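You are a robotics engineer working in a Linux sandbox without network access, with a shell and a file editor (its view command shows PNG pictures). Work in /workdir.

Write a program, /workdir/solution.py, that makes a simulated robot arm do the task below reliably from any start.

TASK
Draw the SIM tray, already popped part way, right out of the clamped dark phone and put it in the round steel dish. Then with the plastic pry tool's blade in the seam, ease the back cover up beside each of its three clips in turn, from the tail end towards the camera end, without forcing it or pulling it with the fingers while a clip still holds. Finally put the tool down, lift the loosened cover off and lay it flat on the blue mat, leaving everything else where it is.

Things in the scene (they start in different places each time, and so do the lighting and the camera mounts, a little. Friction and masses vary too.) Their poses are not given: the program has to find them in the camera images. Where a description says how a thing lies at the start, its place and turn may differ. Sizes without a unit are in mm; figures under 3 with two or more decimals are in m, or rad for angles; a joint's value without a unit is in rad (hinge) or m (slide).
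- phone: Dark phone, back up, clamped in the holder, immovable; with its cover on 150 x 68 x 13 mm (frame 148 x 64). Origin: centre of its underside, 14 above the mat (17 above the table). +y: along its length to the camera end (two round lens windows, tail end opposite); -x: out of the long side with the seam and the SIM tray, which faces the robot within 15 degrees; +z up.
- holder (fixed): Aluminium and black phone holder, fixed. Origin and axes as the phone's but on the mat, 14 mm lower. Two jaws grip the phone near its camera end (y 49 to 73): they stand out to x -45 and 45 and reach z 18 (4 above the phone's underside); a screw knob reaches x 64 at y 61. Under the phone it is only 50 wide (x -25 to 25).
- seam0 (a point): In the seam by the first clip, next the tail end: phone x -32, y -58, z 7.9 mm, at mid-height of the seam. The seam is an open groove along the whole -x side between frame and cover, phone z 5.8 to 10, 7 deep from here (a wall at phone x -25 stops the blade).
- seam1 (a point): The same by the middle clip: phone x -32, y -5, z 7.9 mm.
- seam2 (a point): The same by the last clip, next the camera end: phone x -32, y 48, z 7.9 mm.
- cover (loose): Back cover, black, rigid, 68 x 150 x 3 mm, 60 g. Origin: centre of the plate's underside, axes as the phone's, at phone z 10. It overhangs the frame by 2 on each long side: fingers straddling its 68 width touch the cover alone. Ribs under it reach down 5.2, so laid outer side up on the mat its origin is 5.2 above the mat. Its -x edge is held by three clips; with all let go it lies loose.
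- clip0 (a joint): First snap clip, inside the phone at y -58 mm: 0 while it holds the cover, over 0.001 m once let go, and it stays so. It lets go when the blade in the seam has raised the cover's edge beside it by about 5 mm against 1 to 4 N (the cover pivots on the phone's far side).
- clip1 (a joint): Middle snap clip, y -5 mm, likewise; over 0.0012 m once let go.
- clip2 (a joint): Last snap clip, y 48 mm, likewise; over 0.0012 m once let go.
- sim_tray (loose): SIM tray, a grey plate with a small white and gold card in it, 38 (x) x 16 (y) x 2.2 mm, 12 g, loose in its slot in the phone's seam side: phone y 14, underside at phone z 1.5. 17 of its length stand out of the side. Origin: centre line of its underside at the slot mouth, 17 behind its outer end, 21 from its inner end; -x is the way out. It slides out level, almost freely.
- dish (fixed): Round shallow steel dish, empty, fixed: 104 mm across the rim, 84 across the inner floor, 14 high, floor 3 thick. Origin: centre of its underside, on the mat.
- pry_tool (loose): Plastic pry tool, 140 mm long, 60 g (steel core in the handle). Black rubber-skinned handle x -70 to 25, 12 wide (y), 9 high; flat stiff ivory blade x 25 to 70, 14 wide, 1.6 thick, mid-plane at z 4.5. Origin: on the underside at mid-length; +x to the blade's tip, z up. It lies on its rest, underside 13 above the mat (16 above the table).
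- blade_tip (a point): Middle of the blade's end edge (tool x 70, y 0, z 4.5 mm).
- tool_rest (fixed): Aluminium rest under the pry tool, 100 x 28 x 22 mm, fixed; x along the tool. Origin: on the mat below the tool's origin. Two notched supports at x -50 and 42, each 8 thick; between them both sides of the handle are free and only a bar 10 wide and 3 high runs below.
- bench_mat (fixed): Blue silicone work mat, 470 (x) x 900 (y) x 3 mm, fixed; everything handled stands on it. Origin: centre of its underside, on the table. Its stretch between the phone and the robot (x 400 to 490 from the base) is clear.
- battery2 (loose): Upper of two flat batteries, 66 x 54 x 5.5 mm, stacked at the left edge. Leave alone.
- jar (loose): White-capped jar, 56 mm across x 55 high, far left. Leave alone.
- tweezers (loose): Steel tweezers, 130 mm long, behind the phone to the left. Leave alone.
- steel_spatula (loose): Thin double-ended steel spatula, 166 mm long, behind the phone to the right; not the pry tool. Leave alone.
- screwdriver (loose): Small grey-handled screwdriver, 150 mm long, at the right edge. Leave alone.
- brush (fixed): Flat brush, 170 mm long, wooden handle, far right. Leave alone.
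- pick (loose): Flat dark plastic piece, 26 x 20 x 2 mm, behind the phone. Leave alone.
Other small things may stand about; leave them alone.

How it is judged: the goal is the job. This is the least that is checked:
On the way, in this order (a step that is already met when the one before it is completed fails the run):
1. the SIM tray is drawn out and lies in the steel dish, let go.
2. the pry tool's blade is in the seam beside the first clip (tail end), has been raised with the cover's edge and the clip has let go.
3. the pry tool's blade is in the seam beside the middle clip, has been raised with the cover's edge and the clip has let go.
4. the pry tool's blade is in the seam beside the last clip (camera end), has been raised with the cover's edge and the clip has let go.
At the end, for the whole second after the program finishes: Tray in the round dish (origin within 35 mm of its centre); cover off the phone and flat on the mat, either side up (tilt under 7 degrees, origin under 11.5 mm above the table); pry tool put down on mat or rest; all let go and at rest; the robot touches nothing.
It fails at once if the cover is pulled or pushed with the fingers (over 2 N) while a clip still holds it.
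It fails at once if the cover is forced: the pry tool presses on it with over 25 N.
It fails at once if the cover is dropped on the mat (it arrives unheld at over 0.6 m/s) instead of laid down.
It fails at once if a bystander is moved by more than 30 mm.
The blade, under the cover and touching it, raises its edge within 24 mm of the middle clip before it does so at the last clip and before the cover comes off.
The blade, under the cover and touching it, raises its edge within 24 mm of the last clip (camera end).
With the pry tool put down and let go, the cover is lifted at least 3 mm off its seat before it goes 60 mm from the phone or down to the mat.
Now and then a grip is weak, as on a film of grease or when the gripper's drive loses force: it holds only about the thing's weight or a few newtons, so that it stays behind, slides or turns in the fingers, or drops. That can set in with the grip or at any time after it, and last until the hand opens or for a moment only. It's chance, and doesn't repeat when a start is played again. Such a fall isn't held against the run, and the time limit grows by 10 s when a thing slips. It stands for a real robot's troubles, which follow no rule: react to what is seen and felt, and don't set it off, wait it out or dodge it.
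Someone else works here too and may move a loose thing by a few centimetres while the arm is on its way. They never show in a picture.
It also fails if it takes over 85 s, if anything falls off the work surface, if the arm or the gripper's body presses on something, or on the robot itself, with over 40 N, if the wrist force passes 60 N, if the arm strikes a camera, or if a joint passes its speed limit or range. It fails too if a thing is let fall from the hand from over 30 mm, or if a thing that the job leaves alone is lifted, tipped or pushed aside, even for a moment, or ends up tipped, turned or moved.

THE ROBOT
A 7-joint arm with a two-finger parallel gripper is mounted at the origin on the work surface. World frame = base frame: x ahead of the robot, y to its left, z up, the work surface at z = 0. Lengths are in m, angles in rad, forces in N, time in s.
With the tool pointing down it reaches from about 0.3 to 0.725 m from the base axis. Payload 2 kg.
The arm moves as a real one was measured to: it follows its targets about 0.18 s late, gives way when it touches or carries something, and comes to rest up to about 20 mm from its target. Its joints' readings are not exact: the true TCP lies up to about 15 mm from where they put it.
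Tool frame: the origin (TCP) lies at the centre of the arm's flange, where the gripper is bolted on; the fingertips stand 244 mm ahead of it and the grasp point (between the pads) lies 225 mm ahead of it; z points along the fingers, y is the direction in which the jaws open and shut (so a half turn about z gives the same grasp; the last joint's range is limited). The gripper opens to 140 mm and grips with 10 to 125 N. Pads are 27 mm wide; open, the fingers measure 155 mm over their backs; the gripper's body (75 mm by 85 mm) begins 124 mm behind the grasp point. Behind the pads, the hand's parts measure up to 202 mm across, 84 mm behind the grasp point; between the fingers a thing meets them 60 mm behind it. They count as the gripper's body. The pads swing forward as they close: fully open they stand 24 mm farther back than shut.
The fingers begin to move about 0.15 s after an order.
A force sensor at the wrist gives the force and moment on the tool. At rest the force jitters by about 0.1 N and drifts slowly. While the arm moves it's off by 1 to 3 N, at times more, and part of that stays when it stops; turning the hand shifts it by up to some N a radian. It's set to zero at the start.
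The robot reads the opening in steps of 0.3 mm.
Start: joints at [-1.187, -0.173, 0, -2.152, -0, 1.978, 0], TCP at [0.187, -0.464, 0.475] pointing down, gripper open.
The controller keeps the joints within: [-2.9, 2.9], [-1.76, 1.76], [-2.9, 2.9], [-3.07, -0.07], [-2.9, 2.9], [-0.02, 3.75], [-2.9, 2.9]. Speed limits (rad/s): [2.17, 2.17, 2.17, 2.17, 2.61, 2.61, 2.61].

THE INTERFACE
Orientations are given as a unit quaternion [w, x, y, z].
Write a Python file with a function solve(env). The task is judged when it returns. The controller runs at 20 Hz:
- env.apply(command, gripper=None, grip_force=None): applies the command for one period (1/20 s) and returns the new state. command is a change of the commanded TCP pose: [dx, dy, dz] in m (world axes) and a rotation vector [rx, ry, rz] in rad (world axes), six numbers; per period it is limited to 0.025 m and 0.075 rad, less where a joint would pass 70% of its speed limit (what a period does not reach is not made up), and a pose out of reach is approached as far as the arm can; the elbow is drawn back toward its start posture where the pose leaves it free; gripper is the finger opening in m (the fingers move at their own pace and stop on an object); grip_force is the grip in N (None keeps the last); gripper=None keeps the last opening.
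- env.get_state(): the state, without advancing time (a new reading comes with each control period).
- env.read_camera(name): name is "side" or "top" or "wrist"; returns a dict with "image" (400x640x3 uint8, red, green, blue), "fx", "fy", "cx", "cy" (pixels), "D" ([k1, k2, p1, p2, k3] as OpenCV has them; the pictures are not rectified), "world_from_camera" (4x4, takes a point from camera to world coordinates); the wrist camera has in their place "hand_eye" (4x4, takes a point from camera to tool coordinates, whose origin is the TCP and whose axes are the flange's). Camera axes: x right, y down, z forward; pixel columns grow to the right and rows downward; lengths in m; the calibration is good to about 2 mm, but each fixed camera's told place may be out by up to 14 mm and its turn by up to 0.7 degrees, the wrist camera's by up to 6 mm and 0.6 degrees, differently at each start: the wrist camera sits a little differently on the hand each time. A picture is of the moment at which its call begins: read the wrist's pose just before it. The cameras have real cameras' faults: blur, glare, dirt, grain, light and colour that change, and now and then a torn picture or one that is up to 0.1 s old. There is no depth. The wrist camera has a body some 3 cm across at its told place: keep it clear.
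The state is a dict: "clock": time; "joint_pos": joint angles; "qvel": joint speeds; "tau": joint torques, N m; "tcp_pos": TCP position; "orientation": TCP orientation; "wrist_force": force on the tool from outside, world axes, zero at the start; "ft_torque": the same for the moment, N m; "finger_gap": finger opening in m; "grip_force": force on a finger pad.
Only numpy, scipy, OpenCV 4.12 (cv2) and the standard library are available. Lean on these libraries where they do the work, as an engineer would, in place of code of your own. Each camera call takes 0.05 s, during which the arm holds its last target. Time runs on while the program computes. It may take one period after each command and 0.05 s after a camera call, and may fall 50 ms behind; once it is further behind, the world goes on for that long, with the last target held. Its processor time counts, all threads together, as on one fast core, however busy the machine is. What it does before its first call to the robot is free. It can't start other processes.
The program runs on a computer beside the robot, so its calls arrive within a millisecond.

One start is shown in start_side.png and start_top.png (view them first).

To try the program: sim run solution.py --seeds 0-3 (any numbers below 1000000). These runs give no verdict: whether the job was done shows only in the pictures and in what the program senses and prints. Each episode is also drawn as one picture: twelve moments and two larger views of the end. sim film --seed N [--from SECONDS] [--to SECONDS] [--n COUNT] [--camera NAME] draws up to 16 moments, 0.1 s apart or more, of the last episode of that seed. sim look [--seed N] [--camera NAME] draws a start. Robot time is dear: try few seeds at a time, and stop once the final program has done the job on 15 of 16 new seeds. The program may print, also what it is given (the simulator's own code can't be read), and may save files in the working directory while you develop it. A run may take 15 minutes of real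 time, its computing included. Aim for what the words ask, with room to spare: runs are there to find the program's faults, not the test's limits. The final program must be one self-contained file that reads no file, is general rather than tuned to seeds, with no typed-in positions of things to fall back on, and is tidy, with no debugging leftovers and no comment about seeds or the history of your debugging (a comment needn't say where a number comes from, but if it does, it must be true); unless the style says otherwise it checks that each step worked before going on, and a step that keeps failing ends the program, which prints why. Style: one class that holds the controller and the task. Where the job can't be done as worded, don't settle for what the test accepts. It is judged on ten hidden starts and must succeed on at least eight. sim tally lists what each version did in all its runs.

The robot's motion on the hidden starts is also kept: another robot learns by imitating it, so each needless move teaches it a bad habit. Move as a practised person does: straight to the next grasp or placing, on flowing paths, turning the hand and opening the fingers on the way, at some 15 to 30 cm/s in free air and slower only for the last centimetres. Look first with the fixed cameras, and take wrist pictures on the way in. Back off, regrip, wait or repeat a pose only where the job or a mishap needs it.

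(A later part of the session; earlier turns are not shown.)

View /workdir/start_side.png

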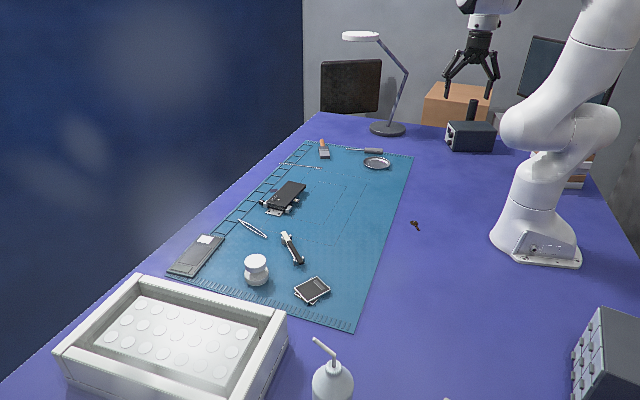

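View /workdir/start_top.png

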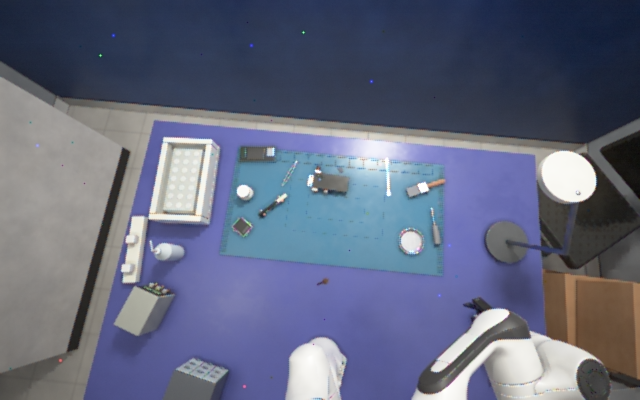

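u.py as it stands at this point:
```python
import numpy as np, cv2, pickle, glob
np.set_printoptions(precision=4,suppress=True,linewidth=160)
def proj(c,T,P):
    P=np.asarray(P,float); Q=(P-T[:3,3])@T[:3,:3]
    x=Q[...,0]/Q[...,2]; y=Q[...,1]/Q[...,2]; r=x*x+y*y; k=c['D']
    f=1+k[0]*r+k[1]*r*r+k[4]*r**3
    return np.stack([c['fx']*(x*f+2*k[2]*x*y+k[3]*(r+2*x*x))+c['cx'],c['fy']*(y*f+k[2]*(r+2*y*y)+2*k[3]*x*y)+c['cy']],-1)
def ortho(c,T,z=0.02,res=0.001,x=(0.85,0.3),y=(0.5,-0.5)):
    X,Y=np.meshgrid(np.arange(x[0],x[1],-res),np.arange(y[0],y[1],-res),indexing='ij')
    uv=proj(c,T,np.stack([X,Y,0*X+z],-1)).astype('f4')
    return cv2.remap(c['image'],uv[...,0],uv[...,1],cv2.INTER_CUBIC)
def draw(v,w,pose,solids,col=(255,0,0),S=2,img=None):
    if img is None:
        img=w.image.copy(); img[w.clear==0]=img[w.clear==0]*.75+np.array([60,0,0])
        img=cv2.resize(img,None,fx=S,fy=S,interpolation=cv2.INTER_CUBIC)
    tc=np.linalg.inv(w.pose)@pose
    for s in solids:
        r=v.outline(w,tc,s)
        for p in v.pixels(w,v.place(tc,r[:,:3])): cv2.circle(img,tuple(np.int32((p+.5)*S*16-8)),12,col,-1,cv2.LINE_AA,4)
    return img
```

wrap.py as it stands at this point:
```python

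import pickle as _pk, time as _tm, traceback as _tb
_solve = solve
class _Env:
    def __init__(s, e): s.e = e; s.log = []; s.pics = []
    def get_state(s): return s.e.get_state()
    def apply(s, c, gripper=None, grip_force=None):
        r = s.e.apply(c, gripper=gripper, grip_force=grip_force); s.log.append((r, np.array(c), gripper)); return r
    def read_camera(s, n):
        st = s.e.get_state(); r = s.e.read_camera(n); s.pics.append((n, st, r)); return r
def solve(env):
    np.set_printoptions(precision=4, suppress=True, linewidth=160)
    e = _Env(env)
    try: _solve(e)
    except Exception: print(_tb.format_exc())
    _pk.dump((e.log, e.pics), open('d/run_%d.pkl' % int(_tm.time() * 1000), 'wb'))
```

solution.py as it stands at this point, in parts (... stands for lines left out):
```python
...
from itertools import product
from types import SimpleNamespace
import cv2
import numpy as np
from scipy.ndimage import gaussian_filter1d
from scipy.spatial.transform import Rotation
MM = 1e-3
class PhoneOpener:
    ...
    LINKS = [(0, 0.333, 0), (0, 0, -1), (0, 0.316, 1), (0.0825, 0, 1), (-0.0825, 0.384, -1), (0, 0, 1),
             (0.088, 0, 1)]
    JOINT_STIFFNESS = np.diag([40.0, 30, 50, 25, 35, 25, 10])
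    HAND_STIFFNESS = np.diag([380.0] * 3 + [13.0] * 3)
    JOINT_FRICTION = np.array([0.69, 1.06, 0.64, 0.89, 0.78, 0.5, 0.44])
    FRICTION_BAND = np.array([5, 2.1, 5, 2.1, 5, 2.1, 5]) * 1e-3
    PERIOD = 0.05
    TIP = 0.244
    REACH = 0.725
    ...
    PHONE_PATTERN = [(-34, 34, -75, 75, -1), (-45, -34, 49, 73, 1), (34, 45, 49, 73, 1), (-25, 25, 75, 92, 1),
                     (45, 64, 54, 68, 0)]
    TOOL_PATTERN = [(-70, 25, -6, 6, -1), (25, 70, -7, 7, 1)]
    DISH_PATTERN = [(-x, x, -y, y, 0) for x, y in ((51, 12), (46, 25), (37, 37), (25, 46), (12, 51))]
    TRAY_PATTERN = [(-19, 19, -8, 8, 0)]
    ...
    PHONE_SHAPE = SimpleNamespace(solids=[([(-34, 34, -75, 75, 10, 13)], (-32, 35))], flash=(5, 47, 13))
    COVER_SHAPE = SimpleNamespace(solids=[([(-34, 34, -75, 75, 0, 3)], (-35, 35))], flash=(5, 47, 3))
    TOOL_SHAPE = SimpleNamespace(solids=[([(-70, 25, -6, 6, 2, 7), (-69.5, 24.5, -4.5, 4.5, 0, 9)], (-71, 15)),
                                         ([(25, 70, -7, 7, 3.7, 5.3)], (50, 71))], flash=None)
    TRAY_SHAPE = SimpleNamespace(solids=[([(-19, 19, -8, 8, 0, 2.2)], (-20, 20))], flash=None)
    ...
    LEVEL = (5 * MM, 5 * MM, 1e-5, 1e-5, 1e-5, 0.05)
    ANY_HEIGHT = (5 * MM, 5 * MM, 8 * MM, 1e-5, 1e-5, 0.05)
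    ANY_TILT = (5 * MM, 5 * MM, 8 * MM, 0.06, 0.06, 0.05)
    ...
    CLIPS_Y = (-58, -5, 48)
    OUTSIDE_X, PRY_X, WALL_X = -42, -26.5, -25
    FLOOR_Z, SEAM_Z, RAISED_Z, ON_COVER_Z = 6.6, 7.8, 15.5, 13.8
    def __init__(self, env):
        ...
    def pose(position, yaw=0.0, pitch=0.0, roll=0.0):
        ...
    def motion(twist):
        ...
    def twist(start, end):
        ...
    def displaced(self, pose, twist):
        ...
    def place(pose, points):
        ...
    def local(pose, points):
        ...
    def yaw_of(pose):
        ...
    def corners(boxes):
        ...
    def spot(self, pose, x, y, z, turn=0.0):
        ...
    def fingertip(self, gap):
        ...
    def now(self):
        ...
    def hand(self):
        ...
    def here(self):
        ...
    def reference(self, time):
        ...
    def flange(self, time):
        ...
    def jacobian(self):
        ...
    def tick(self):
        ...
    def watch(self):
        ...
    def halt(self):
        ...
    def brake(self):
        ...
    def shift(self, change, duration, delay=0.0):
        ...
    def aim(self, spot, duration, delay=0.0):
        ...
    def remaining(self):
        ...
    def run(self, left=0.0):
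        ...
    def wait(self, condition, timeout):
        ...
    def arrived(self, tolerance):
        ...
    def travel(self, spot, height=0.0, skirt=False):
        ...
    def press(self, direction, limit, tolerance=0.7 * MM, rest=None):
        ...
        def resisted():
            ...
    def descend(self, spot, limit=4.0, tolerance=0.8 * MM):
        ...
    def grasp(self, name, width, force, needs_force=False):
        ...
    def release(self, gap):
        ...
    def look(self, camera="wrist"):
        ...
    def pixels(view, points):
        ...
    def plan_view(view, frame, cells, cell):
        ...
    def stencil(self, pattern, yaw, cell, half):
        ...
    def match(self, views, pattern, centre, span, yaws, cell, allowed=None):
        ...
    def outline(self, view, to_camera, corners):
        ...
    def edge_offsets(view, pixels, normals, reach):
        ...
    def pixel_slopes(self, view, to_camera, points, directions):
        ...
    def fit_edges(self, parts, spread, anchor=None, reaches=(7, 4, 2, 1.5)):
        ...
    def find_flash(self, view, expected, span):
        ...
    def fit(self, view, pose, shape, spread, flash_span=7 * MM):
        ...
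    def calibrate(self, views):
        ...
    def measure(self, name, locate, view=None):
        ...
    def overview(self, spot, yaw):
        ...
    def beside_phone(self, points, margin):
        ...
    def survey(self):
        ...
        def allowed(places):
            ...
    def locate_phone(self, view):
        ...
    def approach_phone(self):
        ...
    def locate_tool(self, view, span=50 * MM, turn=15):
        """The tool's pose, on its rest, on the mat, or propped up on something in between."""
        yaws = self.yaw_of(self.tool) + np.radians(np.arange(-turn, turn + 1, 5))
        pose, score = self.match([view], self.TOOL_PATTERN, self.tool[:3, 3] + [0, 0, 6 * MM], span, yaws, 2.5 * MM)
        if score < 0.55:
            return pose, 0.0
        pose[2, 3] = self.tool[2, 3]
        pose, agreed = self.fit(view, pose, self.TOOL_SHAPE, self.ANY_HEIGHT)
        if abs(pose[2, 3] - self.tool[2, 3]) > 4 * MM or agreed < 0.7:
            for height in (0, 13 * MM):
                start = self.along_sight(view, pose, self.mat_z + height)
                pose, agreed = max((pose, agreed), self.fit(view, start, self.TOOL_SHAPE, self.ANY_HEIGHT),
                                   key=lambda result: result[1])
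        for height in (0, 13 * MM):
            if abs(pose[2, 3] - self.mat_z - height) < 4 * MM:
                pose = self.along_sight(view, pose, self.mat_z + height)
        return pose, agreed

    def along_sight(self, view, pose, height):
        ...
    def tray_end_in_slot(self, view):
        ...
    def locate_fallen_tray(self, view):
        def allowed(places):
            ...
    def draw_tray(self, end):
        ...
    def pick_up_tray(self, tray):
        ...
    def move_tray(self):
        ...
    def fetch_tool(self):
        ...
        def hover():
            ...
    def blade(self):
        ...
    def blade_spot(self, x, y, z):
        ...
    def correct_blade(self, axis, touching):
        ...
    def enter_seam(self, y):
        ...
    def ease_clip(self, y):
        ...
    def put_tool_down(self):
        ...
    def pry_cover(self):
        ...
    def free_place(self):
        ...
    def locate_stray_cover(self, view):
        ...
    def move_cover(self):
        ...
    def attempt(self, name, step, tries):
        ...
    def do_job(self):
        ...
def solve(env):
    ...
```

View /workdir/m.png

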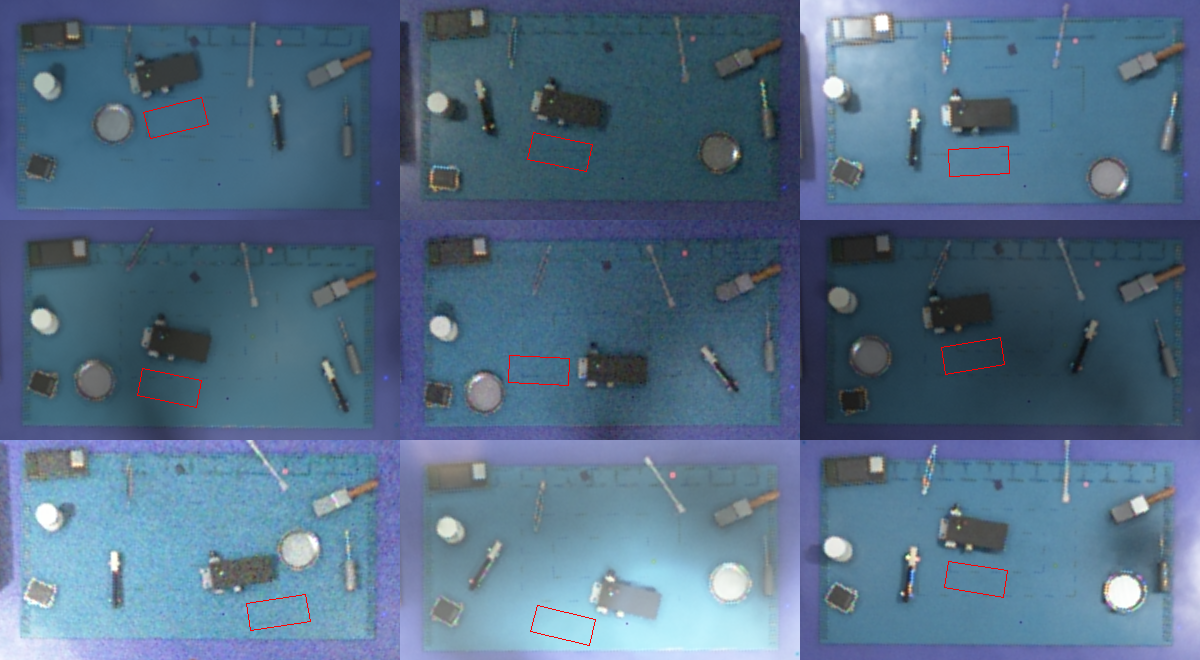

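```bash
cd /workdir; python3 - <<'E'
s=open('solution.py').read()
s=s.replace("if abs(pose[2, 3] - self.mat_z - height) < 4 * MM:","if -3.5 * MM < pose[2, 3] - self.mat_z - height < 5.5 * MM:")
open('solution.py','w').write(s)
E
cat > wrap.py <<'E'

import pickle as _pk, time as _tm, traceback as _tb
class _Env:
    def __init__(s, e): s.e = e; s.log = []; s.pics = []
    def get_state(s): return s.e.get_state()
    def apply(s, c, gripper=None, grip_force=None):
        gripper, grip_force = HOOK(s, gripper, grip_force)
        r = s.e.apply(c, gripper=gripper, grip_force=grip_force); s.log.append((r, np.array(c), gripper)); return r
    def read_camera(s, n):
        st = s.e.get_state(); r = s.e.read_camera(n); s.pics.append((n, st, r)); return r
def HOOK(s, g, f): return g, f
class Dev(PhoneOpener):
    def correct_blade(s, a, t): print('   %.1f blade' % s.now, a, np.round(s.blade(), 1), np.round(s.forces[-1] - s.forces[0], 1)); super().correct_blade(a, t)
    def measure(s, n, l, v=None):
        A = []
        def l2(v): r = l(v); A.append(round(float(r[1]), 2)); return r
        try: p = super().measure(n, l2, v)
        finally: print('   %.1f %s' % (s.now, n), A, end=' ')
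        print(np.round(p[:3, 3] * 1e3, 1), np.round(Rotation.from_matrix(p[:3, :3]).as_euler('ZYX', True), 1)); return p
    def descend(s, spot, *a):
        r = super().descend(spot, *a)
        if r or np.abs(s.here() - spot)[:3].max() > .001: print('   %.1f descend' % s.now, r, np.round((s.here() - spot)[:3] * 1e3, 1))
        return r
def solve(env):
    np.set_printoptions(precision=4, suppress=True, linewidth=160)
    e = _Env(env)
    try: e.o = Dev(e); e.o.do_job()
    except Exception: print(_tb.format_exc())
    _pk.dump((e.log, e.pics), open('d/run_%d.pkl' % int(_tm.time() * 1000), 'wb'))
E
cat > go.sh <<'E'
cat solution.py wrap.py $HOOK > dev.py
for s in "$@"; do sim run dev.py --seeds $s | grep -v -E "^1 run|printed:"; mv d/run_* d/r$s.pkl; done
E
bash go.sh 2 4 6
```

```text
seed 2: ran (37.78 s, 0.33 s of it while the program computed)
  peaks (forces smoothed over 0.04 s; joint_speed as a share of its limit): {'wrist_N': 5.61, 'joint_speed': 0.6}
       3.6 phone [1.0, 1.0] [569.   66.2  17. ] [-11.5  -0.   -0. ]
       9.1 descend True [-0.3  1.2  0.7]
       12.8 pry tool [0.94, 0.93] [573.2 279.2  16. ] [13.1 -0.  -0. ]
       17.9 blade 0 [-26.4 -58.2   7.4] [-1.2  0.5  1. ]
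       20.1 blade 2 [-26.4 -57.9   5.3] [-0.7 -0.1  1.5]
       22.9 blade 2 [-26.5  -4.6   6.3] [-0.5  0.3  1.5]
       25.7 blade 2 [-26.3  47.5   6.5] [-0.7 -0.1  1.8]
       31.0 cover [0.68, 0.67] [568.1  64.8  27. ] [-11.4  -0.   -0. ]
       36.5 cover [0.98, 0.98] [456.8  89.3   9.9] [-11.7  -0.5  -1.9]
    Done in 36.5 s.
seed 2 drawn, picture: /workdir/pics/film_33_2.png
seed 4: ran (39.57 s, 0.17 s of it while the program computed)
  peaks (forces smoothed over 0.04 s; joint_speed as a share of its limit): {'wrist_N': 4.86, 'joint_speed': 0.53}
       3.5 phone [0.98, 1.0] [549.5  39.8  17. ] [-11.6  -0.   -0. ]
       8.2 descend False [-0.4 -1.2 -0.2]
       12.1 pry tool [0.96, 0.88] [ 438.5 -354.2   16. ] [25. -0. -0.]
       17.4 blade 0 [-27.2 -58.5   6.9] [-2.4  0.6  1.3]
       20.3 blade 2 [-26.3 -57.8   5.7] [-1.3 -0.1  1.2]
       23.1 blade 2 [-26.3  -5.    6.4] [-1.3 -0.1  2.2]
       25.9 blade 2 [-26.3  47.6   6.6] [-0.6  0.   2. ]
       30.7 descend False [ 0.5  1.4 -0.6]
       33.6 cover [0.81, 0.8] [548.8  38.6  27. ] [-12.  -0.   0.]
       37.1 descend True [-0.5 -0.6 -0.4]
       38.3 cover [0.93, 0.98] [437.4  63.   10. ] [-11.7  -0.   -1.4]
    Done in 38.3 s.
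seed 4 drawn, picture: /workdir/pics/film_34_4.png
seed 6: ran (36.98 s, 0.23 s of it while the program computed)
  peaks (forces smoothed over 0.04 s; joint_speed as a share of its limit): {'wrist_N': 5.44, 'joint_speed': 0.56}
       3.0 phone [1.0, 1.0] [479.1 -44.5  17. ] [-3. -0. -0.]
       11.9 pry tool [0.97, 0.94] [ 473.3 -302.6   16. ] [38.4 -0.  -0. ]
       16.5 blade 0 [-26.5 -58.5   7.2] [-3.   0.2  1.1]
       18.7 blade 2 [-26.3 -58.5   5.4] [-1.  -0.1  1.5]
       21.6 blade 2 [-26.4  -5.    6.1] [-1.4 -0.1  2.4]
       24.3 blade 2 [-26.5  48.    6.4] [-1.3  0.1  2.4]
       27.7 descend True [-0.1  0.6 -0.8]
       30.0 cover [0.88, 0.87] [479.1 -44.3  27. ] [-3.4 -0.  -0. ]
       34.5 descend True [ 0.1 -0.7  0.7]
       35.7 cover [0.96, 0.92] [479.1 143.   10.4] [-3.  -0.6 -1.6]
    Done in 35.7 s.
seed 6 drawn, picture: /workdir/pics/film_35_6.png
```

View /workdir/pics/film_33_2.png

```bash
cd /workdir; cat > tr.py <<'E'
from u import *
from scipy.spatial.transform import Rotation as R
import sys
rows=[]
for f in sys.argv[1:]:
    log,pics=pickle.load(open('d/r%s.pkl'%f,'rb'));t=np.array([l[0]['clock'] for l in log])
    p=np.array([l[0]['tcp_pos']+R.from_quat(l[0]['orientation'],scalar_first=True).apply([0,0,.244]) for l in log]);sp=np.linalg.norm(np.gradient(p,t,axis=0),axis=1)
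    im=np.full((420,1900,3),255,np.uint8);X=t*1880/max(t[-1],40)
    for k in range(int(t[-1])+1):x=int(k*1880/max(t[-1],40));cv2.line(im,(x,0),(x,420),(230,)*3);cv2.putText(im,str(k),(x,415),0,.35,0)
    for k in range(5):cv2.line(im,(0,400-k*100),(1900,400-k*100),(210,)*3)
    for y,c in [(sp*1000,(0,0,255)),(p[:,2]*4000,(255,0,0)),(np.array([l[0]['finger_gap'] for l in log])*2000,(0,160,0)),(np.array([np.linalg.norm(l[0]['wrist_force']) for l in log])*10,(0,0,0))]:cv2.polylines(im,[np.int32(np.c_[X,400-y])],False,c,1,cv2.LINE_AA)
    rows.append(im)
cv2.imwrite('m.png',np.vstack(rows))
E
python3 tr.py 2 4 6
```

View /workdir/m.png

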